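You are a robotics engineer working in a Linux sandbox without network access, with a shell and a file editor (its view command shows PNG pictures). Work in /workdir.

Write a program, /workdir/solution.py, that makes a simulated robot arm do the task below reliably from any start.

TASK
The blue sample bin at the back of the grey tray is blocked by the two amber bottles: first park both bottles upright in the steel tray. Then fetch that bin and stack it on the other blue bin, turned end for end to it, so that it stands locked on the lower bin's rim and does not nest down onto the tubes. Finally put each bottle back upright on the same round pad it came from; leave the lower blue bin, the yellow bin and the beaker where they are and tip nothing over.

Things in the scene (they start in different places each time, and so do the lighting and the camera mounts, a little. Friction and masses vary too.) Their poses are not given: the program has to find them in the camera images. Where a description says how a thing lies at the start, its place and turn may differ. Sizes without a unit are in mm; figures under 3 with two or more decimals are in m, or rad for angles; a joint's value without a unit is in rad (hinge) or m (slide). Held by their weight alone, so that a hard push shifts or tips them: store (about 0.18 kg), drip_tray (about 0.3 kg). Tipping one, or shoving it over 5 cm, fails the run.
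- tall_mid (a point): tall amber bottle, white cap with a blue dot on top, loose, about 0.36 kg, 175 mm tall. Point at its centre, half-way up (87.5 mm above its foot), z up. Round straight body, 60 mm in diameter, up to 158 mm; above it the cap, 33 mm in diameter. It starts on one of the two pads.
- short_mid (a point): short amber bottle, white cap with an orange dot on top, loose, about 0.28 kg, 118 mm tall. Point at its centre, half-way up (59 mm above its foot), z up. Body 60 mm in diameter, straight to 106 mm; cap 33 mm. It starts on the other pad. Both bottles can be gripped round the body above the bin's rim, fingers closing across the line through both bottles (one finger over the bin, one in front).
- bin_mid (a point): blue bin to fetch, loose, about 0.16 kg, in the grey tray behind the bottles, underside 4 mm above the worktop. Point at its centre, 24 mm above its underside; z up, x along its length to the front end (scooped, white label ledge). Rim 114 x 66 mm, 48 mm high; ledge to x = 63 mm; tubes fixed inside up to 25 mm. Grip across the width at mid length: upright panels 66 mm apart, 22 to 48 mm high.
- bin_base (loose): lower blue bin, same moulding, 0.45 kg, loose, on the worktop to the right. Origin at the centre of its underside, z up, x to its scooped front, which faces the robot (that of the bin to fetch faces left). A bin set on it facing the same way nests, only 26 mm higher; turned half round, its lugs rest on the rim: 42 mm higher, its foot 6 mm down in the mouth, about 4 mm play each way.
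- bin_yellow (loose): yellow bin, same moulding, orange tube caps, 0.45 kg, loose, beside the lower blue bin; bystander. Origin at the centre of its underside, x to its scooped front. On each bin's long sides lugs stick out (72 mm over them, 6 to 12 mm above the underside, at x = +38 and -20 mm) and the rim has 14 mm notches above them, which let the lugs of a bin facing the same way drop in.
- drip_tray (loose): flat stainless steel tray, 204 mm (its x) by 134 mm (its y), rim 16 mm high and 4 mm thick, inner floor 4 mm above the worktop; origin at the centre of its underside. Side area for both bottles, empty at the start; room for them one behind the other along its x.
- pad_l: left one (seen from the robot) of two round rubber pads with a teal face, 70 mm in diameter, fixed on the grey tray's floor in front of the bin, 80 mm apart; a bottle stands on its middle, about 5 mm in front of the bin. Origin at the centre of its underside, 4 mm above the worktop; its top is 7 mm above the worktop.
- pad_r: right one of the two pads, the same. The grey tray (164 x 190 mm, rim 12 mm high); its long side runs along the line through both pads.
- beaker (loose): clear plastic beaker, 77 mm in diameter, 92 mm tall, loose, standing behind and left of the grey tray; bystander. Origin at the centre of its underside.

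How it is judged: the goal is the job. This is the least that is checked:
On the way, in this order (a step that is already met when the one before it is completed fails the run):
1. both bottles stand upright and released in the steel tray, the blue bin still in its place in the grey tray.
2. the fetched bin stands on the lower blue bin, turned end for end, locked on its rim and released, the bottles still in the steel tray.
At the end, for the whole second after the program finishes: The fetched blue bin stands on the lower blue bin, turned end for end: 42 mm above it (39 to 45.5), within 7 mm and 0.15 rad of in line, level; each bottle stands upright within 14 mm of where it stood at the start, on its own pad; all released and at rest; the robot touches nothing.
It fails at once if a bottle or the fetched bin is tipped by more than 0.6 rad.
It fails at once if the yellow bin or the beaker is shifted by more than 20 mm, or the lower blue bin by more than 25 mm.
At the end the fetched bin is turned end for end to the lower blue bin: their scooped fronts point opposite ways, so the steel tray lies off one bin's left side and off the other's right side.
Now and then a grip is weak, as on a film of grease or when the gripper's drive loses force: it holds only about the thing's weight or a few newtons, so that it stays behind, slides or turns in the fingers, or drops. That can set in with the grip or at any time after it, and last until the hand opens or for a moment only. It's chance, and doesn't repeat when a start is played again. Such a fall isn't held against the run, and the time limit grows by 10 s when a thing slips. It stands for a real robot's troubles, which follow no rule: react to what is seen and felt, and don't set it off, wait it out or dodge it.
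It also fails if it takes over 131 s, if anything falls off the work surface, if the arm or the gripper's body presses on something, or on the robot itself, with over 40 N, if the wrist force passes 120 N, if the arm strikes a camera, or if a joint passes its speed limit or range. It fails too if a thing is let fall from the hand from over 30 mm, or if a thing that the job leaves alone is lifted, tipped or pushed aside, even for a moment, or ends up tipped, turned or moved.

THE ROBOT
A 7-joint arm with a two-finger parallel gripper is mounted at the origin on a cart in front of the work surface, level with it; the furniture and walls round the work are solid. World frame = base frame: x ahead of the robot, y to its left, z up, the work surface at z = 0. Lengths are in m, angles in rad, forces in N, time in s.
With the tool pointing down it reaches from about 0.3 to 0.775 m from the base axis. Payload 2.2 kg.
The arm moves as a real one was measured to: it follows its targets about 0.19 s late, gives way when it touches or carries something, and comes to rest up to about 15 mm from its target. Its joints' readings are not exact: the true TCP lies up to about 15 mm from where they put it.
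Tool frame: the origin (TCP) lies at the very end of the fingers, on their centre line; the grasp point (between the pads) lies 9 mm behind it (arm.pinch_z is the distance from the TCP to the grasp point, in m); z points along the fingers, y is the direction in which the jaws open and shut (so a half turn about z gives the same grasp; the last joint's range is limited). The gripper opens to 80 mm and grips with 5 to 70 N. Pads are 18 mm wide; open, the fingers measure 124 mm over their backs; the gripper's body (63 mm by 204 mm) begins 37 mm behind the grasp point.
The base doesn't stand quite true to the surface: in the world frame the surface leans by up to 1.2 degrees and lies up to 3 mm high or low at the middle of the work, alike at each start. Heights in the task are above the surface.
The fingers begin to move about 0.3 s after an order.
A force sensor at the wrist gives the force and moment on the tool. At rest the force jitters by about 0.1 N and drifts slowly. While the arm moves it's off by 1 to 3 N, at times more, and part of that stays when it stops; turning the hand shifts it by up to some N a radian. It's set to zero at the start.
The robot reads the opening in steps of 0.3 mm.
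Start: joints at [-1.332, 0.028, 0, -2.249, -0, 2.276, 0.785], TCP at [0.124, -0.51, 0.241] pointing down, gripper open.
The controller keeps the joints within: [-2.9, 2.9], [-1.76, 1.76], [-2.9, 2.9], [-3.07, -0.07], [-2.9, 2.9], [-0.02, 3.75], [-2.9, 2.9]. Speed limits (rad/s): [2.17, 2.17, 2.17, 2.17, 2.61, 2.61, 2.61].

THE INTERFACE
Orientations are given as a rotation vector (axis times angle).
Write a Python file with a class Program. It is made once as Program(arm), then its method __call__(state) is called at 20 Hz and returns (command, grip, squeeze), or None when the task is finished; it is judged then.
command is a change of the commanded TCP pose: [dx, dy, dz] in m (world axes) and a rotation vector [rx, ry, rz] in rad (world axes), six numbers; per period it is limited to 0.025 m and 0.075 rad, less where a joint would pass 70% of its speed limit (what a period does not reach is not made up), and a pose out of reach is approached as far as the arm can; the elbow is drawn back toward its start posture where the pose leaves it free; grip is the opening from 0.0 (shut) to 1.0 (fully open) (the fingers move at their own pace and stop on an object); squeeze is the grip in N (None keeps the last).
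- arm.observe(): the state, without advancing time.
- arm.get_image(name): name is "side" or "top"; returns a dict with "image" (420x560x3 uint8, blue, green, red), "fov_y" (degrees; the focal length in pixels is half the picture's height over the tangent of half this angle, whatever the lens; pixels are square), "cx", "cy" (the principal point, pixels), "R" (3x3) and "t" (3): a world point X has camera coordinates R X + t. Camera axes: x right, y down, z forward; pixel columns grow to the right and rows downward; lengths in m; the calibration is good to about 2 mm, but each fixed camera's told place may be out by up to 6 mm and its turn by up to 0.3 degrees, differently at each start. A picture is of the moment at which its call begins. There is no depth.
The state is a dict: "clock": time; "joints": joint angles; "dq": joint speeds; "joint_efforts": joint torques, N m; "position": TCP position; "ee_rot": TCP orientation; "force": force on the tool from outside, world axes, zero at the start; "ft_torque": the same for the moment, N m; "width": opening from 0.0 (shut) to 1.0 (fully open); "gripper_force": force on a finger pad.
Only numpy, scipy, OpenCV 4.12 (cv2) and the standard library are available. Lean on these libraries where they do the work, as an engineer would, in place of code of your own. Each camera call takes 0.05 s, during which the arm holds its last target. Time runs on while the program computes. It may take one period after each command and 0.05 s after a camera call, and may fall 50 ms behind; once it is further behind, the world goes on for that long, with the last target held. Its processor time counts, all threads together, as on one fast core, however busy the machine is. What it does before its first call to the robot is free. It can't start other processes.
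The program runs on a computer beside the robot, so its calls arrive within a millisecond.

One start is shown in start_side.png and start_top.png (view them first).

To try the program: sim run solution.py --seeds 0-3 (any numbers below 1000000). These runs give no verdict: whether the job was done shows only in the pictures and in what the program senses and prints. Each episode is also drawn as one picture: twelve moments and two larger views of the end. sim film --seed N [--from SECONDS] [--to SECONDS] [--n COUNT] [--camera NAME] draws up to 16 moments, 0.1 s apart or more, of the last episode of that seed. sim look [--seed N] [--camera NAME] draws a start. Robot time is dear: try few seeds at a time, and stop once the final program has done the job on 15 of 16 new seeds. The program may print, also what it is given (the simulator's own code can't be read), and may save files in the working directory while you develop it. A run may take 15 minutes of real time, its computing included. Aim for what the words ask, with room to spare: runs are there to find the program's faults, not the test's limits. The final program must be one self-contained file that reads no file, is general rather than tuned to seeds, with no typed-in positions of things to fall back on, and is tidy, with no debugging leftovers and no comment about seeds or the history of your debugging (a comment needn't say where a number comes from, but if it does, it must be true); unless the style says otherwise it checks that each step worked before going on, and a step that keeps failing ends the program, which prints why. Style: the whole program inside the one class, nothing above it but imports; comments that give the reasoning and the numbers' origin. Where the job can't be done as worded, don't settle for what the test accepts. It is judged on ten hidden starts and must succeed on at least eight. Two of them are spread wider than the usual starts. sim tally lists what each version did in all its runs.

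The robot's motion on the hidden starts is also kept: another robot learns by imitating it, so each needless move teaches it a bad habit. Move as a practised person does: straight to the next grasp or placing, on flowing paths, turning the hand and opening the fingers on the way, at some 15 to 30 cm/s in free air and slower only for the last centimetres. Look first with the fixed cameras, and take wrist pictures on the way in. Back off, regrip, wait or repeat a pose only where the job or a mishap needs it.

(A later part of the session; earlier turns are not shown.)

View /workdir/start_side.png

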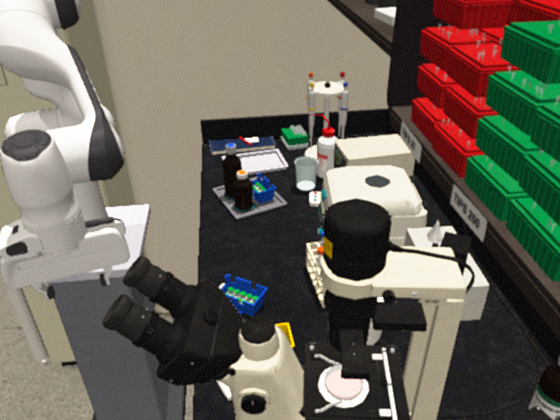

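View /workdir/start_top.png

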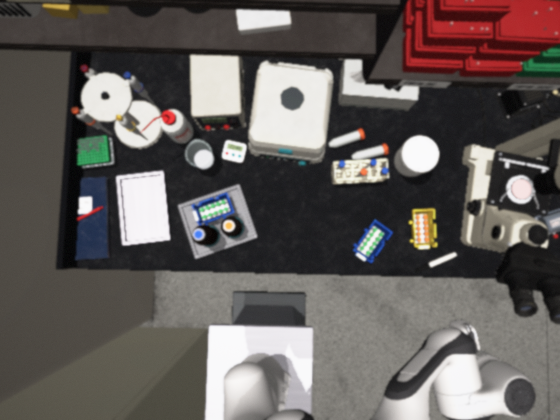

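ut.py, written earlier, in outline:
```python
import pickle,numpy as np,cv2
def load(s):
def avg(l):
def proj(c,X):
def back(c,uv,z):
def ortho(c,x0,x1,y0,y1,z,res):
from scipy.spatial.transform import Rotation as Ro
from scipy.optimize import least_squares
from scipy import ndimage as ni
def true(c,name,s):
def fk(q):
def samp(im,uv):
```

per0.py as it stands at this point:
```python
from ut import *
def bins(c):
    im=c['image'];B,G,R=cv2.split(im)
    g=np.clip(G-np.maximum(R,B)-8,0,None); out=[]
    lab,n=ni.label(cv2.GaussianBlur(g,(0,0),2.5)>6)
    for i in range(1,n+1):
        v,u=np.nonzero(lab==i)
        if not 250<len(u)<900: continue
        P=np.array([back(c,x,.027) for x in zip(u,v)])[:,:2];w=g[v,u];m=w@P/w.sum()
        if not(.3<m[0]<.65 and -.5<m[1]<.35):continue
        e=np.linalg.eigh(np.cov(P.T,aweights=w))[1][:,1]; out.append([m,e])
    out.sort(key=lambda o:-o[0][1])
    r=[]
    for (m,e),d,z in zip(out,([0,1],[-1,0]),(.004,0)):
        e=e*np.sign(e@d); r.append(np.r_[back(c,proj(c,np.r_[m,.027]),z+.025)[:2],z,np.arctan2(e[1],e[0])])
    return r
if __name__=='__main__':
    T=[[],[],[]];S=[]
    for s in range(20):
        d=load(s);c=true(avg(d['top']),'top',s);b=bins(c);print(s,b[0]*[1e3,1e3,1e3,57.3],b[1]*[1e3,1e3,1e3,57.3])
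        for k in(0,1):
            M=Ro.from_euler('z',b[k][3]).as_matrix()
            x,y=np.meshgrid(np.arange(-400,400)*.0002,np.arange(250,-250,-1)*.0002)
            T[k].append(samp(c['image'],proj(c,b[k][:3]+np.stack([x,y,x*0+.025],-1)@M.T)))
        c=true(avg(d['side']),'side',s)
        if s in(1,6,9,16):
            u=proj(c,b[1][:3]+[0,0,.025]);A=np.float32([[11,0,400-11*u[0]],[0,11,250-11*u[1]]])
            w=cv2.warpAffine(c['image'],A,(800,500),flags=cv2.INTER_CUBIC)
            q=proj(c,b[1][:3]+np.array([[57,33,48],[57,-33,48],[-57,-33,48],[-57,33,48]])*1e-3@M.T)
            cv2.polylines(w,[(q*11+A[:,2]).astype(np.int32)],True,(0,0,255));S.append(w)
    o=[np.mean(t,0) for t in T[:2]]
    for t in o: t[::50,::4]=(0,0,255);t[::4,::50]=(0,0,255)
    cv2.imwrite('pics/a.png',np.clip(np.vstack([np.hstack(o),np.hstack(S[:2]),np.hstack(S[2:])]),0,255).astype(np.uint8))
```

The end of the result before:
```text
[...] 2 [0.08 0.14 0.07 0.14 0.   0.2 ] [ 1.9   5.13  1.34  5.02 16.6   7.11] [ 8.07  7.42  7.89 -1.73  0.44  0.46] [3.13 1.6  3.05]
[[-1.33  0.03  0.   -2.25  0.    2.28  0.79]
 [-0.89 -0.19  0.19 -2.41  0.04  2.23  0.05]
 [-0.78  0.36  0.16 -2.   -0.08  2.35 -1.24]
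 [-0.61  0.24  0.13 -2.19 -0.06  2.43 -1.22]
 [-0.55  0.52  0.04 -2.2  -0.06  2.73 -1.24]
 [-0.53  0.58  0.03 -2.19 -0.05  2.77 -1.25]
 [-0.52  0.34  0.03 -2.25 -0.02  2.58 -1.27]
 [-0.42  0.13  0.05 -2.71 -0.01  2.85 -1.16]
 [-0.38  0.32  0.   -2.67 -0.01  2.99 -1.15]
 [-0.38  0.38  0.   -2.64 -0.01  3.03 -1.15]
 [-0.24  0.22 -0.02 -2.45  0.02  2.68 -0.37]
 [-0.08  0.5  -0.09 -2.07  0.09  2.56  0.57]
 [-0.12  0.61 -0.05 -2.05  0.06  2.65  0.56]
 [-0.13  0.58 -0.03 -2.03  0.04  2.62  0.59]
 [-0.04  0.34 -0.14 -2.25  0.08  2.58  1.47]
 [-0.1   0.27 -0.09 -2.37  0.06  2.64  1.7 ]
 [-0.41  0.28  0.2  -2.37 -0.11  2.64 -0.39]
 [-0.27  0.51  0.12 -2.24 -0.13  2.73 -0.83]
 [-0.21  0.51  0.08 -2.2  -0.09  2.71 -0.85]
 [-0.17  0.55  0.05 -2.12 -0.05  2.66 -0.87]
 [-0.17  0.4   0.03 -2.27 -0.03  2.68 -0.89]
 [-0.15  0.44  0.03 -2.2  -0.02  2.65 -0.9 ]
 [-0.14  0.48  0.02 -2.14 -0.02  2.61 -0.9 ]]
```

```bash
cd /workdir; cat > solution.py <<'E'
import itertools
from collections import deque

import cv2
import numpy as np
from scipy import ndimage
from scipy.optimize import least_squares
from scipy.spatial import ConvexHull
from scipy.spatial.transform import Rotation


class Program:
    """Park two bottles, stack the bin behind them end for end, put the bottles back.

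    Everything is reckoned in the bench frame (worktop at z = 0) in m, rad, N and s.
    A pose is (x, y, z, yaw): of the TCP pointing down, or of a thing's underside.
    The job is one generator that yields a command each period.
    """

    class Mishap(Exception):
        """A step went wrong in a way that another try may mend."""

    class Failure(Exception):
        """The job cannot go on."""

    DT = 0.05
    TRIES = 3

    # The arm's links (modified DH: a, d, twist in quarter turns) and the TCP beyond joint 7.
    # These are a Panda's figures; they reproduce the reported TCP from the reported joints.
    LINKS = ((0, 0.333, 0), (0, 0, -1), (0, 0.316, 1), (0.0825, 0, 1),
             (-0.0825, 0.384, -1), (0, 0, 1), (0.088, 0, 1))
    TOOL = 0.2192
    # Calibration of this cell, fitted once to pictures of the wrist and fingertips and to
    # fingertip touches on the worktop: true joints minus readings, and the base's lean and
    # height in the bench frame.
    JOINT_OFFSETS = np.array([-2.2, 2.5, 10.1, -6.8, 33.2, 1.4, 0.0]) * 1e-3
    BASE_LEAN = Rotation.from_rotvec([0.0088, 0.0040, 0.0]).as_matrix()
    BASE_PLACE = np.array([0.0, 0.0, 0.0037])
    # From the same fit: the dark disc on top of the wrist lies on the tool's axis.
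    DISC_BEHIND, DISC_RADIUS = 0.2914, 0.0333
    # Fitted to logged moves: the arm's lag, and how far friction holds each joint back.
    LAG = 0.19
    STICTION = np.array([2.2, 5.5, 1.5, 5.0, 8.0, 5.0, 8.0]) * 1e-3

    # Sizes from the task sheet.
    BOTTLE_HEIGHT = {"tall": 0.175, "short": 0.118}
    BOTTLE_RADIUS = 0.030
    BIN_HALF = (0.063, 0.036)       # over the ledge and the lugs
    BIN_WIDTH, BIN_HEIGHT, TUBE_TOP, STACK_RISE = 0.066, 0.048, 0.025, 0.042
    STEEL_HALF, STEEL_RIM = (0.102, 0.067), 0.016
    GREY_HALF = (0.095, 0.082)
    TRAY_FLOOR, PAD_TOP = 0.004, 0.007
    OPENING = 0.080
    PALM = 0.046                    # from the TCP up to the gripper's body
    BODY_HALF, FINGERS_HALF = (0.0315, 0.102), (0.010, 0.062)
    # Measured in the top pictures: a bin's ten green tube caps, about its centre.
    TUBES = np.array([(0.017 * i, y, 0.025) for i in range(-2, 3) for y in (-0.012, 0.012)])
    # The top camera gives no heights, so unknown things count as tall as the centrifuge.
    CLUTTER_HEIGHT = 0.16

    # The part of the bench that is searched: from its front edge to the end of the reach.
    AREA = ((0.31, 0.78), (-0.55, 0.50))
    CELL = 0.004

    FREE_SPEED, CARRY_SPEED, NEAR_SPEED, TOUCH_SPEED = 0.28, 0.20, 0.07, 0.02
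    TURN_SPEED = 1.2                # under the 1.5 rad/s that a command may ask
    SIDE_ROOM, HEAD_ROOM = 0.015, 0.020
    SQUEEZE = 45.0

    def __init__(self, arm):
        cv2.setNumThreads(1)
        self.arm = arm
        self.grip = self.OPENING
        self.held_width = None      # the jaws' width on the thing in hand, if any
        self.unloaded = 0.0         # the vertical force read with an empty hand
        self.sightings = []         # the wrist disc: (place, pixel)
        self.camera_error = np.zeros(6)
        self.things = {}            # name: pose, of what stands on the bench
        self.error = np.zeros(6)
        self.drag = np.zeros(7)
        self.job = self.run()

    def __call__(self, state):
        self.sense(state)
        try:
            return next(self.job, None)
        except (self.Failure, self.Mishap) as reason:
            print(f"Stopped: {reason}")
            return None

    # ------------------------------------------------------------------ the job

    def run(self):
        self.target = self.pose.copy()
        self.trail = deque([np.r_[self.state["clock"], self.target]], maxlen=10)
        self.survey()
        # The bottle nearer the steel tray goes first, to the far end, and comes back last:
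        # so neither has to be carried past the other.
        order = sorted(self.BOTTLE_HEIGHT, key=lambda name: -self.things[name][1])
        # 96 mm apart, hand across the tray: 34 mm from its body to the other bottle.
        for name, along in zip(order, (0.048, -0.048)):
            slot = self.shifted(self.steel, (along, 0, self.TRAY_FLOOR))
            yield from self.move_bottle(name, slot)
        yield from self.stack_bin(then=self.bottle_grasp(order[1], self.things[order[1]]))
        for name in reversed(order):
            yield from self.move_bottle(name, self.home(name))
        yield from self.uncover(self.things[order[0]])
        picture = self.look()
        self.check_bottles(picture, order)
        if not self.is_stacked(picture):
            raise self.Failure("the bin no longer stands on the lower one")
        print("Done: the bin is stacked and both bottles are back on their pads.")

    def survey(self):
        """Find everything in one top picture, while the arm is still out of the way."""
        self.first = self.look()
        bins = sorted(self.find_bins(self.first), key=lambda pose: -pose[1])
        if len(bins) != 2:
            raise self.Failure(f"{len(bins)} blue bins are seen instead of two")
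        self.things["bin"] = self.fit_bin(self.first, bins[0], self.TRAY_FLOOR)
        self.things["base"] = self.fit_bin(self.first, bins[1], 0.0)
        self.row_yaw = self.things["bin"][3]
        for name in self.BOTTLE_HEIGHT:
            self.things[name] = self.home(name)
        self.unmoved = set(self.things)
        plan = self.plan_view(self.first)
        self.steel = self.find_steel_tray(plan)
        self.clutter = self.find_clutter(plan)

    def home(self, name):
        """Where a bottle stood at the start; its yaw has the jaws close across the row."""
        return np.r_[self.find_bottle(self.first, name, self.PAD_TOP), self.row_yaw]

    def refresh(self):
        """Take a picture, and place the unmoved things anew with the bettered camera."""
        before = self.camera
        picture = self.look()
        for name in self.unmoved:
            mark = self.things[name][:3] + (0, 0, self.BOTTLE_HEIGHT.get(name, self.TUBE_TOP))
            self.things[name][:2] = self.locate(self.project(mark, before), mark[2])[:2]
        return picture

    def bottle_grasp(self, name, pose):
        """As deep as the palm allows, 7 mm over the cap: the pads are on the straight body."""
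        return self.shifted(pose, (0, 0, self.BOTTLE_HEIGHT[name] - self.PALM + 0.007))

    def move_bottle(self, name, goal):
        for _ in range(self.TRIES):
            try:
                # At the start the bin is only 5 mm behind the bottle: lift slanting off it.
                slant = 0.014 if name in self.unmoved else 0.0
                yield from self.pick(name, lambda: self.bottle_grasp(name, self.things[name]),
                                     2 * self.BOTTLE_RADIUS, self.OPENING)
                release = self.bottle_grasp(name, goal)
                load = ((0, 0), (0, 0), self.BOTTLE_RADIUS, goal[2] - release[2])
                yield from self.carry(release, load, slant)
                self.things[name] = np.r_[self.pose[:2], goal[2:]]
                yield from self.let_go(self.OPENING)
                return
            except self.Mishap as reason:
                print(f"The {name} bottle: {reason}")
                yield from self.recover()
                place = self.find_bottle(self.look(), name, self.TRAY_FLOOR)
                self.things[name] = np.r_[place, self.target[3]]
        raise self.Failure(f"the {name} bottle could not be moved in {self.TRIES} tries")

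    def check_bottles(self, picture, names):
        """A cap's dot seen over the place of the foot shows that the bottle stands upright."""
        for name in names:
            pose = self.things[name]
            if np.linalg.norm(self.find_bottle(picture, name, pose[2]) - pose[:3]) > 0.012:
                raise self.Failure(f"the {name} bottle does not stand where it was set down")

    def bin_hold(self):
        """How to hold the bin: (TCP in the bin's frame, width gripped, opening)."""
        across = np.array([0.0, 0.0, 0.024])
        hand = self.shifted(self.things["bin"], across)
        near = self.gap(hand, self.clutter, self.BODY_HALF) < 0.008
        if not (self.clutter[near, 2] > hand[2] + self.PALM).any():
            return across, self.BIN_WIDTH, self.OPENING
        return np.array([0.0, 0.031, 0.030]), 0.004, 0.030

    def stack_bin(self, then):
        for _ in range(self.TRIES):
            try:
                hold, width, opening = self.bin_hold()
                yield from self.pick("bin", lambda: self.shifted(self.things["bin"], hold),
                                     width, opening)
                goal = self.stack_pose()
                release = self.shifted(goal, hold)
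                yield from self.carry(release, (-hold[:2], self.BIN_HALF, 0, -hold[2]), 0.0)
                self.things["bin"] = goal
                yield from self.let_go(opening)
                return
            except self.Mishap as reason:
                print(f"The bin: {reason}")
                yield from self.recover()
                raise
        raise self.Failure(f"the bin could not be stacked in {self.TRIES} tries")

    def stack_pose(self):
        x, y, _, yaw = self.things["base"]
        return np.array([x, y, self.STACK_RISE, self.wrap(yaw + np.pi)])

    def is_stacked(self, picture):
        goal = self.stack_pose()
        seen = self.fit_bin(picture, goal, goal[2])
        return np.linalg.norm((seen - goal)[:2]) < 0.006 and abs(self.wrap(seen[3] - goal[3])) < 0.1

    # ------------------------------------------------------------------ handling

    def pick(self, name, grasp, width, opening):
        """Go to a thing and grip it. grasp() gives the pose, which pictures on the way refine."""
        planned = grasp()
        over = planned + (0, 0, 0.060, 0)
        start = self.target + (0, 0, 0.045 if self.target[2] < 0.2 else 0.0, 0)
        legs = self.route(start, over, self.FREE_SPEED) + [(planned, self.NEAR_SPEED)]
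        path = self.timed(legs)
        first_reach = len(self.sightings) == 1
        correction = np.zeros(4)
        for count, pose in enumerate(path):
            if count == len(path) // 2:
                self.grip = opening
            if first_reach and count % 16 == 15 and count < len(path) - 16:
                self.refresh()
            correction += 0.2 * (grasp() - planned - correction)
            yield self.follow(pose + correction)
            self.watch()
        yield from self.settle()
        self.grip = 0.0
        yield self.follow(self.target)
        # The fingers take 0.3 s to start: time for a picture of the work done so far.
        picture = self.refresh()
        self.unloaded = self.state["force"][2]
        self.check_bottles(picture, [other for other in self.BOTTLE_HEIGHT
                                     if other not in self.unmoved and self.in_view(other)])
        self.unmoved.discard(name)
        del self.things[name]
        for _ in range(40):
            before = self.width
            yield self.follow(self.target)
            if self.width < opening - 0.004 and abs(self.width - before) < 0.0002:
                break
        if abs(self.width - width) > 0.004:
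            raise self.Mishap(f"the jaws closed to {self.width * 1000:.0f} mm")
        self.held_width = self.width
        yield self.follow(self.target)

    def carry(self, release, load, slant):
        """Carry the thing low, and lower it until the wrist feels that it stands."""
        start = self.shifted(self.target, (0, slant, 0.030))
        legs = self.route(start, release + (0, 0, 0.032, 0), self.CARRY_SPEED, load)
        legs += [(release + (0, 0, 0.015, 0), self.NEAR_SPEED),
                 (release - (0, 0, 0.012, 0), self.TOUCH_SPEED)]
        for pose in self.timed(legs):
            yield self.follow(pose)
            arrived = np.linalg.norm((self.pose - release)[:2]) < 0.008
            if arrived and self.state["force"][2] > self.unloaded + 1.5:
                yield self.halt()
                return
            self.watch()
        raise self.Mishap("no support was felt under it")

    def let_go(self, opening):
        self.grip, self.held_width = opening, None
        for _ in range(30):
            yield self.rest()
            if self.width > opening - 0.004:
                return
        raise self.Failure("the hand does not open")

    def watch(self):
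        if self.held_width is not None and self.width < self.held_width - 0.002:
            raise self.Mishap("it slipped from the fingers")
        if np.linalg.norm(self.state["force"]) > 15.0:
            raise self.Mishap("the hand met something")

    def recover(self):
        self.grip = self.OPENING
        yield self.halt()
        yield from self.let_go(self.OPENING)
        yield from self.uncover(self.target)

    def uncover(self, place):
        """Rise and draw aside until the top camera sees a place."""
        up = np.r_[self.target[:2], max(self.target[2], 0.21), self.target[3]]
        aside = np.r_[min(place[0], 0.45), place[1] + 0.13, 0.24, up[3]]
        for pose in self.timed([(up, 0.15), (aside, self.FREE_SPEED)]):
            yield self.follow(pose)
        yield from self.settle()

    def in_view(self, name):
        return abs(self.things[name][1] - self.pose[1]) > 0.19

    # ------------------------------------------------------------------ paths

    def obstacles(self):
        """Points (x, y, top) on the outlines of all that stands on the bench."""
        turn = np.linspace(0, 2 * np.pi, 24, endpoint=False)
        circle = np.c_[np.cos(turn), np.sin(turn)]
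        square = circle / np.abs(circle).max(axis=1, keepdims=True)
        points = [self.clutter]
        for name, pose in self.things.items():
            bottle = name in self.BOTTLE_HEIGHT
            outline = circle * self.BOTTLE_RADIUS if bottle else square * self.BIN_HALF
            top = np.full(len(turn), self.BOTTLE_HEIGHT.get(name, self.BIN_HEIGHT))
            points.append(self.placed(pose, np.c_[outline, top]))
        return np.vstack(points)

    def route(self, start, end, speed, load=None):
        """Legs (pose, speed) by way of start to end, on the cheapest of some gentle curves.

        The hand and its load are rounded boxes: (centre, half sizes, radius, underside).
        Each curve is raised until they clear everything. With a load height costs more
        than length, since a thing that slips from a low hand stays upright.
        """
        parts = [((0, 0), self.BODY_HALF, 0, self.PALM), ((0, 0), self.FINGERS_HALF, 0, 0)]
        parts += [load] if load else []
        points = self.obstacles()
        low, high = np.minimum(start, end)[:2] - 0.15, np.maximum(start, end)[:2] + 0.15
        points = points[((points[:, :2] > low) & (points[:, :2] < high)).all(axis=1)]
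        span = end - start
        length = np.linalg.norm(span[:2]) + 1e-6
        s = np.linspace(0, 1, 25)
        sideways = np.array([-span[1], span[0]]) / length * np.sign(span[1])
        bows = itertools.product((0.0, 0.05, 0.11), repeat=2)
        best = None
        for (early, late), turning in itertools.product(bows, ((0, 1), (0, 0.6), (0.4, 1))):
            path = start + np.outer(s, span)
            path[:, :2] += np.outer(3 * s * (1 - s) * ((1 - s) * early + s * late), sideways)
            path[:, 3] = np.interp(s, turning, (start[3], end[3]))
            local = self.seen_from(path, points)
            for centre, half, radius, underside in parts:
                near = self.box_gap(local - centre, half) < radius + self.SIDE_ROOM
                top = (near * points[:, 2]).max(axis=1, initial=self.STEEL_RIM)
                path[:, 2] = np.maximum(path[:, 2], top + self.HEAD_ROOM - underside)
            # Pull the heights taut, so that the path has no dips.
            corners = ConvexHull(np.vstack([np.c_[s, path[:, 2]], (0, -1), (1, -1)])).vertices
            corners = np.sort(corners[corners < len(s)])
            path[:, 2] = np.interp(s, s[corners], path[corners, 2])
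            cost = self.durations(np.vstack([start, path, end]), speed).sum()
            cost += path[:, 2].mean() * (25.0 if load else 3.0)
            # Keep out of the cramped space near the base.
            cost += 100.0 * max(0.0, 0.34 - np.hypot(path[:, 0], path[:, 1]).min())
            if best is None or cost < best[0]:
                best = cost, path
        path = best[1]
        return ([(start, 0.09), (path[0], 0.15)] + [(pose, speed) for pose in path[1:]]
                + [(end, 0.15)])

    def durations(self, poses, speeds):
        steps = np.diff(poses, axis=0)
        return np.maximum(np.linalg.norm(steps[:, :3], axis=1) / speeds,
                          np.abs(steps[:, 3]) / self.TURN_SPEED) + 1e-6

    def timed(self, legs):
        """One pose a period along the legs; a 0.7 s window rounds starts, corners and stops."""
        poses = np.array([self.target] + [pose for pose, _ in legs])
        times = np.r_[0, np.cumsum(self.durations(poses, np.array([v for _, v in legs])))]
        ticks = np.arange(-0.25, times[-1] + 0.35, self.DT)
        path = np.column_stack([np.interp(ticks, times, column) for column in poses.T])
        window = np.hanning(15)
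        return ndimage.convolve1d(path, window / window.sum(), axis=0, mode="nearest")

    # ------------------------------------------------------------------ the arm

    def sense(self, state):
        """Work out the true tool pose and the Jacobian from the corrected joints."""
        self.state = state
        self.width = state["width"] * self.OPENING
        turn, place, axes, origins = self.BASE_LEAN, self.BASE_PLACE, [], []
        for (a, d, twist), angle in zip(self.LINKS, state["joints"] + self.JOINT_OFFSETS):
            flat, cos, sin = 1 - abs(twist), np.cos(angle), np.sin(angle)
            turn = turn @ [[1, 0, 0], [0, flat, -twist], [0, twist, flat]]
            place = place + turn @ (a, 0, d)
            turn = turn @ [[cos, -sin, 0], [sin, cos, 0], [0, 0, 1]]
            axes.append(turn[:, 2])
            origins.append(place)
        tcp = place + self.TOOL * turn[:, 2]
        self.tool = turn @ Rotation.from_euler("z", -np.pi / 4).as_matrix()
        self.pose = np.r_[tcp, np.arctan2(self.tool[1, 0], self.tool[0, 0])]
        self.jacobian = np.c_[np.cross(axes, tcp - np.array(origins)), axes].T

    def follow(self, pose):
        """The command that moves the target to a pose.

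        Left alone the arm stops up to 15 mm short. So each joint is led by its friction,
        and a PI loop holds the arm to where the target was one lag ago.
        """
        clock, trail = self.state["clock"], np.array(self.trail)
        due = np.array([np.interp(clock - self.LAG, trail[:, 0], past) for past in trail.T[1:]])
        twist = Rotation.from_euler("xz", (np.pi, due[3])) * Rotation.from_matrix(self.tool.T)
        error = np.r_[due[:3] - self.pose[:3], twist.as_rotvec()]
        step = np.insert(pose - self.target, 3, (0, 0))
        drag = np.clip(self.drag + np.clip(np.linalg.pinv(self.jacobian) @ step / 0.002, -0.5, 0.5), -1, 1)
        command = (step + self.jacobian @ (self.STICTION * (drag - self.drag))
                   + 0.12 * error + 0.25 * (error - self.error))
        self.target, self.error, self.drag = pose, error, drag
        self.trail.append(np.r_[clock, pose])
        return self.order(command)

    def halt(self):
        """Stop where the arm is: take back the lead that the target has on it."""
        lead = self.target - self.pose - self.error[[0, 1, 2, 5]]
        self.target, self.error = self.pose.copy(), np.zeros(6)
        self.trail.clear()
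        self.trail.append(np.r_[self.state["clock"], self.target])
        return self.order(-np.insert(lead, 3, (0, 0)))

    def rest(self):
        return self.order(np.zeros(6))

    def settle(self):
        for _ in range(20):
            if np.linalg.norm((self.target - self.pose)[:3]) < 0.002:
                return
            yield self.follow(self.target)

    def order(self, command):
        in_world = command.reshape(2, 3) @ self.BASE_LEAN
        return in_world.ravel(), self.grip / self.OPENING, self.SQUEEZE

    # ------------------------------------------------------------------ the camera

    def look(self):
        """Take a top picture. Each sight of the wrist's disc betters the camera's pose."""
        self.sense(self.arm.observe())
        shot = self.arm.get_image("top")
        picture = shot["image"].astype(np.float32)
        self.focal = len(picture) / 2 / np.tan(np.radians(shot["fov_y"]) / 2)
        self.principal = np.array([shot["cx"], shot["cy"]])
        told_turn = shot["R"] @ self.BASE_LEAN.T
        told_place = self.BASE_PLACE - told_turn.T @ shot["t"]

        def camera(error):
            # In units of the usual error: about half of the 0.3 degrees and 6 mm stated.
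            return (Rotation.from_rotvec(0.0025 * error[:3]).as_matrix() @ told_turn,
                    told_place + 0.003 * error[3:])

        def misfit(error):
            places, pixels = map(np.array, zip(*self.sightings))
            return np.r_[(self.project(places, camera(error)) - pixels).ravel() / 0.25, error]

        self.camera = camera(self.camera_error)
        disc = self.pose[:3] - self.DISC_BEHIND * self.tool[:, 2]
        pixel = self.find_disc(picture, disc)
        if pixel is not None:
            self.sightings.append((disc, pixel))
            self.camera_error = least_squares(misfit, self.camera_error, loss="soft_l1",
                                              f_scale=2.0, max_nfev=6).x
            self.camera = camera(self.camera_error)
        return picture

    def project(self, points, camera=None):
        turn, place = camera or self.camera
        seen = (points - place) @ turn.T
        return self.focal * seen[..., :2] / seen[..., 2:] + self.principal

    def locate(self, pixels, height):
        """The points at a known height that are seen at these pixels."""
        turn, place = self.camera
        rays = (pixels - self.principal) / self.focal @ turn[:2] + turn[2]
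        return place + rays * (height - place[2]) / rays[..., 2:]

    def sample(self, picture, points):
        return cv2.remap(picture, self.project(points).astype(np.float32), None, cv2.INTER_CUBIC)

    def find_disc(self, picture, centre):
        """The pixel of the wrist disc's centre, from its dark-to-white edge, or None."""
        grey = cv2.cvtColor(picture, cv2.COLOR_BGR2GRAY)
        turn = np.linspace(0, 2 * np.pi, 60, endpoint=False)
        basis = np.c_[np.cos(turn), np.sin(turn), np.ones(len(turn))]
        spokes = basis[:, :2] @ self.tool[:, :2].T
        for reach in (0.016, 0.006, 0.004):
            radii = self.DISC_RADIUS + np.arange(-reach, reach, 0.0002)
            profiles = self.sample(grey, centre + spokes[:, None] * radii[:, None])
            slopes = ndimage.gaussian_filter1d(profiles, 4, order=1, mode="nearest")
            edge = radii[slopes.argmax(axis=1)] - self.DISC_RADIUS
            fit = least_squares(lambda x: basis @ x - edge, np.zeros(3), lambda x: basis.copy(),
                                loss="cauchy", f_scale=reach / 8, max_nfev=10)
            centre = centre + self.tool[:, :2] @ fit.x[:2]
        is_round = np.median(np.abs(fit.fun)) < 0.0007 and abs(fit.x[2]) < 0.001
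        return self.project(centre) if is_round else None

    # ------------------------------------------------------------------ finding things

    def in_area(self, points):
        low, high = np.transpose(self.AREA)
        return ((points[..., :2] > low) & (points[..., :2] < high)).all(axis=-1)

    def find_bottle(self, picture, name, foot):
        """The foot of an upright bottle: a coloured dot in a white cap on a dark shoulder."""
        top = foot + self.BOTTLE_HEIGHT[name]
        blue, green, red = cv2.split(picture)
        colour = blue - red if name == "tall" else red - blue
        offsets = np.mgrid[-10:11, -10:11][::-1]
        radius = np.hypot(*offsets) * (self.camera[1][2] - top) / self.focal

        def ring(inner, outer):
            return ((radius >= inner) & (radius < outer)).astype(np.uint8)

        # Darkest of the cap's rim against brightest of the shoulder: both must be whole rings.
        rings = cv2.erode(green, ring(0.010, 0.013)) - cv2.dilate(green, ring(0.021, 0.024))
        score = np.minimum(cv2.erode(colour, ring(0, 0.005)), rings + 40)
        pixel = np.array(cv2.minMaxLoc(score)[3], float)
        if score.max() < 45:
            raise self.Failure(f"the {name} bottle is not seen standing upright")
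        for _ in range(3):
            patch = cv2.getRectSubPix(colour, radius.shape, tuple(pixel)) * ring(0, 0.016)
            weight = np.maximum(patch - 0.4 * patch.max(), 0)
            pixel += (offsets * weight).sum(axis=(1, 2)) / weight.sum()
        return np.r_[self.locate(pixel, top)[:2], foot]

    def find_bins(self, picture):
        """Rough poses of the blue bins: patches of green caps with blue round them."""
        blue, green, red = cv2.split(picture)
        caps = cv2.GaussianBlur(np.maximum(green - np.maximum(red, blue) - 8, 0), (0, 0), 2.5)
        patches, count = ndimage.label(caps > 6)
        poses = []
        for label in range(1, count + 1):
            patch = (patches == label).astype(np.uint8)
            if not 150 < patch.sum() < 900:
                continue
            points = self.locate(cv2.findNonZero(patch)[:, 0], self.TUBE_TOP)
            border = cv2.dilate(patch, np.ones((7, 7))) > patch
            if self.in_area(points.mean(axis=0)) and np.median((blue - red)[border]) > 25:
                axis = np.linalg.eigh(np.cov(points[:, :2].T))[1][:, 1]
                poses.append(np.r_[points[:, :2].mean(axis=0), 0, np.arctan2(axis[1], axis[0])])
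        return poses

    def fit_bin(self, picture, rough, underside):
        """A bin's pose, by fitting ten blurred spots to its tube caps."""
        x, y = np.round(self.project(rough[:3] + (0, 0, self.TUBE_TOP))).astype(int)
        pixels = np.mgrid[x - 20:x + 21, y - 20:y + 21].reshape(2, -1).T
        inside = self.gap(rough, self.locate(pixels, rough[2] + self.TUBE_TOP), (0.048, 0.026)) == 0
        pixels = pixels[inside]
        # This mix of the channels is zero for both the white rack and the blue wall.
        greenness = picture[pixels[:, 1], pixels[:, 0]] @ (-0.32, 1.0, -0.68)

        def misfit(guess):
            spots = self.project(self.placed(np.insert(guess, 2, underside), self.TUBES))
            model = np.exp(-((pixels[:, None] - spots) ** 2).sum(axis=2) / 7.0).sum(axis=1)
            return np.polyval(np.polyfit(model, greenness, 1), model) - greenness

        fit = least_squares(misfit, rough[[0, 1, 3]], x_scale=(0.001, 0.001, 0.03), method="lm",
                            ftol=1e-4)
        pose = np.insert(fit.x, 2, underside)
        # The front is the end with the white label, 58 mm from the centre.
        ends = self.placed(pose, np.array([[(x, y, 0.028) for y in (-0.01, 0, 0.01)]
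                                           for x in (0.058, -0.058)]))
        front, back = self.sample(picture, ends)[..., 2].mean(axis=1)
        pose[3] = self.wrap(pose[3] + (np.pi if back > front else 0))
        return pose

    def cells(self):
        """The grid of points on the worktop that the plan view shows."""
        x, y = np.meshgrid(*(np.arange(*ends, self.CELL) for ends in self.AREA), indexing="ij")
        return np.dstack([x, y, np.zeros_like(x)])

    def plan_view(self, picture):
        return self.sample(picture, self.cells())

    def find_steel_tray(self, plan):
        """The best match for a bright rectangle of the tray's size on the dark bench."""
        bright = np.clip(plan.min(axis=2), 60, 170)
        patch = np.moveaxis(np.mgrid[-32:33, -32:33], 0, -1).reshape(-1, 2) * self.CELL
        best = None
        for yaw in np.arange(-0.8, 0.81, 0.05):
            gap = self.gap(np.array([0, 0, 0, yaw]), patch, self.STEEL_HALF).reshape(65, 65)
            inside, border = gap == 0, (gap > 0) & (gap < 0.012)
            kernel = inside / inside.sum() - 0.5 * border / border.sum()
            score = cv2.filter2D(bright, -1, kernel, borderType=cv2.BORDER_REPLICATE)
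            _, peak, _, (column, row) = cv2.minMaxLoc(score)
            if best is None or peak > best[0]:
                best = peak, row, column, yaw
        peak, row, column, yaw = best
        if peak < 110:
            raise self.Failure("the steel tray is not seen")
        centre = self.locate(self.project(self.cells()[row, column]), self.STEEL_RIM / 2)
        return np.r_[centre[:2], 0, yaw]

    def find_clutter(self, plan):
        """Outline points (x, y, top) of the bystanders: all else that is not dark bench."""
        cells = self.cells()
        points = cells.reshape(-1, 3)
        row = np.r_[(self.things["tall"] + self.things["short"])[:3] / 2, self.row_yaw]
        known = ((self.steel, self.STEEL_HALF), (self.things["base"], self.BIN_HALF),
                 (self.shifted(row, (0, -0.034, 0)), self.GREY_HALF))
        mask = (plan.max(axis=2) > 95) & (cells[..., 0] > self.AREA[0][0] + 0.02)
        for pose, half in known:
            mask &= (self.gap(pose, points, half) > 0.006).reshape(mask.shape)
        mask = ndimage.binary_opening(mask, np.ones((3, 3)))
        yellow = ndimage.binary_opening(plan[..., 1] - plan[..., 0] > 70)
        yellow = ndimage.binary_dilation(yellow, iterations=5)
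        edge = mask & ~ndimage.binary_erosion(mask, border_value=1)
        return np.c_[cells[edge][:, :2], np.where(yellow[edge], self.BIN_HEIGHT, self.CLUTTER_HEIGHT)]

    # ------------------------------------------------------------------ geometry

    @staticmethod
    def wrap(angle):
        return (angle + np.pi) % (2 * np.pi) - np.pi

    @staticmethod
    def placed(pose, points):
        """Points given in a pose's frame, in the bench frame."""
        return pose[:3] + np.asarray(points) @ Rotation.from_euler("z", pose[3]).as_matrix().T

    def shifted(self, pose, offset):
        return np.r_[self.placed(pose, offset), pose[3]]

    @staticmethod
    def seen_from(poses, points):
        """The (x, y) of points in the frame of a pose, or of each of several."""
        x, y = points[:, 0] - poses[..., :1], points[:, 1] - poses[..., 1:2]
        cos, sin = np.cos(poses[..., 3:]), np.sin(poses[..., 3:])
        return np.stack([cos * x + sin * y, cos * y - sin * x], axis=-1)

    @staticmethod
    def box_gap(local, half):
        beyond = np.maximum(np.abs(local) - half, 0)
        return np.sqrt(beyond[..., 0] ** 2 + beyond[..., 1] ** 2)

    def gap(self, pose, points, half):
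        """How far points lie outside a rectangle about a pose."""
        return self.box_gap(self.seen_from(pose, points), half)
E
cat > offl.py <<'E'
from ut import *
import time,sys
from solution import Program
class Arm:
    def __init__(s,d): s.d=d
    def observe(s): return s.d['st']
    def get_image(s,n): return s.d[n][0]
o=[]
for s in range(20):
    d=load(s);P=Program(Arm(d));P.sense(d['st']);t=time.process_time()
    try:P.survey()
    except P.Failure as e: print(s,e);continue
    t=time.process_time()-t;T=P.things
    row=np.r_[(T['tall']+T['short'])[:3]/2,P.row_yaw];dd=T['tall']-T['short']
    g=P.gap(T['bin'],P.clutter[P.clutter[:,2]>.1],P.BODY_HALF).min()
    t1=time.process_time();P.route(T['bin']+[0,0,.05,0],P.stack_pose()+[0,0,.06,0],.2,((0,0),P.BIN_HALF,0,-.024));t1=time.process_time()-t1
    print(s,'%.2f %.3f'%(t,t1),len(P.sightings),'sep %.1f'%(np.linalg.norm(dd[:2])*1e3),'dyaw %.3f'%((np.arctan2(dd[1],dd[0])-P.row_yaw+1.57)%np.pi-1.57),P.seen_from(row,T['bin'][None])*1e3,T['bin'][3].round(2),T['base'][3].round(2),P.steel,'gap %.1f'%(g*1e3),len(P.clutter))
    im=cv2.resize(d['top'][0]['image'],None,fx=1.25,fy=1.25)
    def poly(p,h,c): cv2.polylines(im,[np.round(P.project(P.placed(p,np.array([[1,1,0],[1,-1,0],[-1,-1,0],[-1,1,0]])*[*h,0]))*1.25).astype(np.int32)],True,c)
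    poly(P.steel,P.STEEL_HALF,(0,200,0));poly(T['bin'],P.BODY_HALF,(255,0,255));poly(T['base'],P.BODY_HALF,(255,0,255))
    for q in P.clutter:
        u=np.round(P.project(q*[1,1,0])*1.25).astype(int);im[u[1],u[0]]=(0,0,255) if q[2]>.1 else (255,255,0)
    im=im[140:360,150:590].copy();cv2.putText(im,str(s),(5,210),0,.6,(0,255,255),2);o.append(im)
while len(o)%4:o.append(o[0]*0)
cv2.imwrite('pics/a.png',np.vstack([np.hstack(o[i:i+4]) for i in range(0,len(o),4)]))
E
OPENBLAS_NUM_THREADS=1 python3 offl.py
```

View /workdir/pics/a.png

```text
0 0.09 0.015 0 sep 79.9 dyaw -0.025 [[  0.16 -69.05]] 1.23 2.81 [0.47 0.28 0.   0.1 ] gap 2.1 957
1 0.09 0.015 0 sep 81.3 dyaw 0.025 [[  0.51 -70.61]] 1.23 -2.67 [ 0.45  0.28  0.   -0.15] gap 39.0 950
2 0.09 0.009 0 sep 80.3 dyaw -0.036 [[ -2.21 -70.91]] 1.02 2.75 [ 0.53  0.27  0.   -0.2 ] gap 42.5 986
3 0.09 0.015 0 sep 80.6 dyaw 0.024 [[  2.7  -70.56]] 1.51 2.74 [ 0.45  0.31  0.   -0.25] gap 24.7 973
4 0.09 0.017 0 sep 79.5 dyaw -0.020 [[  2.53 -70.1 ]] 1.39 2.87 [ 0.46  0.29  0.   -0.1 ] gap 0.0 1037
5 0.09 0.011 0 sep 78.4 dyaw 0.009 [[  3.88 -71.55]] 1.63 -2.94 [0.52 0.32 0.   0.2 ] gap 60.7 1000
6 the tall bottle is not seen standing upright
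7 0.09 0.013 0 sep 80.7 dyaw -0.028 [[ -2.02 -70.82]] 1.7 2.58 [0.53 0.35 0.   0.1 ] gap 3.9 1000
8 0.09 0.008 0 sep 80.1 dyaw -0.002 [[  3.77 -69.88]] 1.48 -3.04 [0.44 0.32 0.   0.05] gap 57.5 989
9 the tall bottle is not seen standing upright
10 0.09 0.012 0 sep 78.7 dyaw 0.016 [[  4.39 -70.71]] 1.46 2.71 [ 0.49  0.36  0.   -0.1 ] gap 40.9 992
11 0.09 0.013 0 sep 80.4 dyaw 0.001 [[ -3.72 -68.96]] 1.74 3.08 [0.45 0.35 0.   0.2 ] gap 14.7 1013
12 0.09 0.011 0 sep 78.7 dyaw 0.002 [[ -0.17 -70.11]] 1.51 2.74 [ 0.51  0.32  0.   -0.05] gap 82.1 982
13 0.08 0.014 0 sep 80.3 dyaw 0.008 [[  1.81 -70.72]] 1.39 2.97 [0.56 0.31 0.   0.25] gap 45.9 967
14 0.08 0.012 0 sep 79.8 dyaw 0.015 [[ -0.02 -70.54]] 1.7 2.99 [ 0.49  0.35  0.   -0.15] gap 59.9 933
15 the tall bottle is not seen standing upright
16 0.08 0.020 0 sep 78.2 dyaw -0.011 [[  3.11 -70.9 ]] 1.88 2.94 [0.54 0.33 0.   0.1 ] gap 0.0 1048
17 0.08 0.018 0 sep 80.7 dyaw 0.007 [[  3.63 -71.16]] 1.6 2.66 [ 0.45  0.3   0.   -0.1 ] gap 0.0 982
18 the tall bottle is not seen standing upright
19 the steel tray is not seen
```

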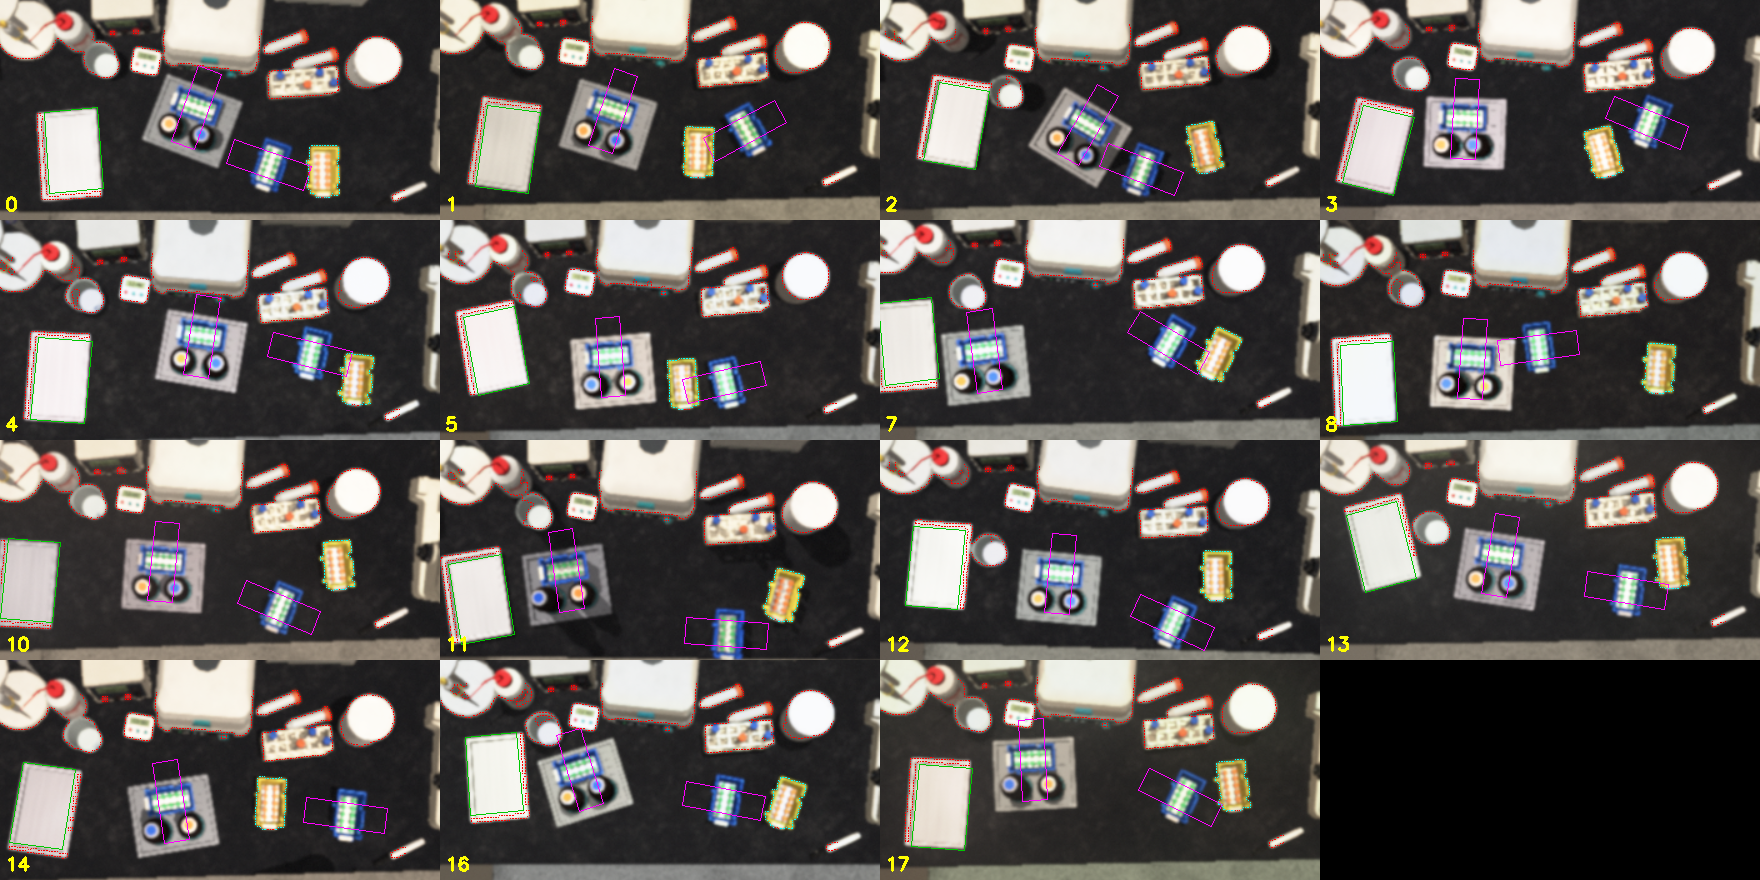

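```bash
cd /workdir; cat > ed.py <<'E'
def edit(*pairs,f='/workdir/solution.py'):
    t=open(f).read()
    for a,b in pairs:
        assert t.count(a)==1,(t.count(a),a)
        t=t.replace(a,b)
    open(f,'w').write(t)
def between(a,b,new,f='/workdir/solution.py'):
    t=open(f).read();i=t.index(a);j=t.index(b,i);open(f,'w').write(t[:i]+new+t[j:])
E
python3 - <<'E'
from ed import *
edit(("(0.102, 0.067), 0.016","(0.108, 0.073), 0.016"))
between("        # Darkest of the cap's","        pixel = np.array(cv2.minMax","""        def mean(image, inner, outer):
            return cv2.filter2D(image, -1, ring(inner, outer) / ring(inner, outer).sum())

        dot = mean(colour, 0, 0.007) - np.maximum(mean(colour, 0.014, 0.024), 0)
        cap = cv2.erode(green, ring(0.009, 0.013)) - mean(green, 0.020, 0.025)
        score = np.minimum(dot, cap)
""")
edit(("        if score.max() < 45:","        self.dbg=score.copy()\n        if score.max() < 45:"))
E
python3 - <<'E'
from ut import *
from solution import Program
class Arm:
    def __init__(s,d): s.d=d
    def observe(s): return s.d['st']
    def get_image(s,n): return s.d[n][0]
for s in range(20):
    d=load(s);P=Program(Arm(d));im=P.look();o=[]
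    for n in('tall','short'):
        try:P.find_bottle(im,n,.007)
        except Exception:pass
        a=P.dbg;_,m,_,u=cv2.minMaxLoc(a);cv2.circle(a,u,10,0,-1);o+=[round(m),round(float(a.max())),cv2.minMaxLoc(a)[3]]
    print(s,o,len(P.sightings))
print(P.pose,d['st']['position'],P.tool,Ro.from_rotvec(d['st']['ee_rot']).as_matrix())
disc=P.pose[:3]-P.DISC_BEHIND*P.tool[:,2];print(P.project(disc),cap(d['top'][0],d['st']))
E
sed -i '/self.dbg/d' solution.py; OPENBLAS_NUM_THREADS=1 python3 offl.py
```

View /workdir/pics/a.png

```text
0 [113, 27, (529, 72), 122, 44, (386, 233)] 0
1 [105, 24, (516, 59), 133, 30, (320, 247)] 0
2 [122, 26, (512, 60), 133, 32, (376, 161)] 0
3 [116, 25, (551, 7), 110, 25, (336, 221)] 0
4 [150, 32, (546, 12), 127, 30, (223, 162)] 0
5 [138, 30, (541, 9), 115, 35, (228, 156)] 0
6 [74, 28, (548, 13), 121, 37, (389, 260)] 0
7 [112, 29, (514, 61), 130, 26, (379, 229)] 0
8 [109, 28, (234, 167), 116, 37, (225, 157)] 0
9 [75, 27, (522, 69), 123, 37, (386, 238)] 0
10 [108, 26, (533, 8), 123, 37, (384, 197)] 0
11 [60, 30, (524, 74), 139, 30, (382, 174)] 0
12 [137, 27, (547, 21), 122, 26, (385, 234)] 0
13 [118, 25, (523, 56), 122, 27, (393, 196)] 0
14 [96, 23, (538, 49), 126, 41, (330, 211)] 0
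15 [91, 24, (523, 61), 116, 29, (230, 153)] 0
16 [110, 31, (549, 7), 134, 29, (232, 152)] 0
17 [76, 24, (524, 58), 126, 27, (224, 157)] 0
18 [75, 25, (516, 66), 117, 33, (409, 202)] 0
19 [80, 27, (509, 66), 120, 30, (336, 225)] 0
[ 0.13 -0.51  0.24 -1.35] [ 0.12 -0.51  0.24] [[ 0.22 -0.97  0.02]
 [-0.97 -0.22  0.02]
 [-0.02 -0.02 -1.  ]] [[ 0.24 -0.97  0.  ]
 [-0.97 -0.24 -0.  ]
 [ 0.   -0.   -1.  ]]
[517.43 390.33] (array([ 0.13, -0.5 ,  0.53]), array([ 0.01,  0.01, -0.  ]), np.float64(0.03309173909870634), np.float64(0.0002556519784107439))
0 0.15 0.017 0 sep 79.9 dyaw -0.025 [[  0.16 -69.05]] 1.23 2.81 [0.46 0.29 0.   0.1 ] gap 2.1 778
1 0.14 0.017 0 sep 81.3 dyaw 0.025 [[  0.51 -70.61]] 1.23 -2.67 [ 0.46  0.28  0.   -0.15] gap 39.0 772
2 0.14 0.010 0 sep 80.3 dyaw -0.036 [[ -2.21 -70.91]] 1.02 2.75 [ 0.54  0.28  0.   -0.2 ] gap 42.5 805
3 0.14 0.017 0 sep 80.6 dyaw 0.024 [[  2.7  -70.56]] 1.51 2.74 [ 0.47  0.32  0.   -0.25] gap 24.7 798
4 0.14 0.018 0 sep 79.5 dyaw -0.020 [[  2.53 -70.1 ]] 1.39 2.87 [ 0.47  0.3   0.   -0.1 ] gap 0.0 859
5 0.14 0.012 0 sep 78.4 dyaw 0.009 [[  3.88 -71.55]] 1.63 -2.94 [0.53 0.33 0.   0.2 ] gap 60.7 821
6 0.14 0.016 0 sep 81.5 dyaw 0.023 [[  4.46 -71.34]] 1.66 2.77 [ 0.52  0.34  0.   -0.15] gap 2.8 824
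7 0.14 0.013 0 sep 80.7 dyaw -0.028 [[ -2.02 -70.82]] 1.7 2.58 [0.51 0.36 0.   0.05] gap 3.9 821
8 0.14 0.009 0 sep 80.1 dyaw -0.002 [[  3.77 -69.88]] 1.48 -3.04 [0.45 0.34 0.   0.  ] gap 57.5 810
9 0.14 0.012 0 sep 81.2 dyaw 0.005 [[  4.14 -71.19]] 1.72 3.03 [0.46 0.31 0.   0.2 ] gap 33.9 846
10 0.14 0.014 0 sep 78.7 dyaw 0.016 [[  4.39 -70.71]] 1.46 2.71 [ 0.48  0.38  0.   -0.1 ] gap 40.9 813
11 0.14 0.020 0 sep 80.4 dyaw 0.001 [[ -3.72 -68.96]] 1.74 3.08 [0.46 0.36 0.   0.2 ] gap 14.7 835
12 0.14 0.013 0 sep 78.7 dyaw 0.002 [[ -0.17 -70.11]] 1.51 2.74 [0.51 0.3  0.   0.  ] gap 82.1 813
13 0.13 0.016 0 sep 80.3 dyaw 0.008 [[  1.81 -70.72]] 1.39 2.97 [0.57 0.31 0.   0.25] gap 45.9 816
14 0.13 0.014 0 sep 79.8 dyaw 0.015 [[ -0.02 -70.54]] 1.7 2.99 [ 0.48  0.34  0.   -0.15] gap 59.9 793
15 0.13 0.013 0 sep 78.6 dyaw 0.021 [[ -2.94 -70.29]] 1.59 -2.88 [ 0.51  0.32  0.   -0.15] gap 9.0 798
16 0.13 0.018 0 sep 78.2 dyaw -0.011 [[  3.11 -70.9 ]] 1.88 2.94 [0.53 0.32 0.   0.1 ] gap 0.0 875
17 0.14 0.022 0 sep 80.7 dyaw 0.007 [[  3.63 -71.16]] 1.6 2.66 [ 0.47  0.31  0.   -0.05] gap 0.0 806
18 0.14 0.020 0 sep 79.5 dyaw -0.019 [[  3.14 -70.59]] 1.68 2.46 [0.44 0.3  0.   0.05] gap 31.4 801
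19 0.14 0.019 0 sep 79.0 dyaw 0.008 [[  1.58 -70.44]] 0.85 2.96 [ 0.58  0.26  0.   -0.05] gap 22.5 791
```

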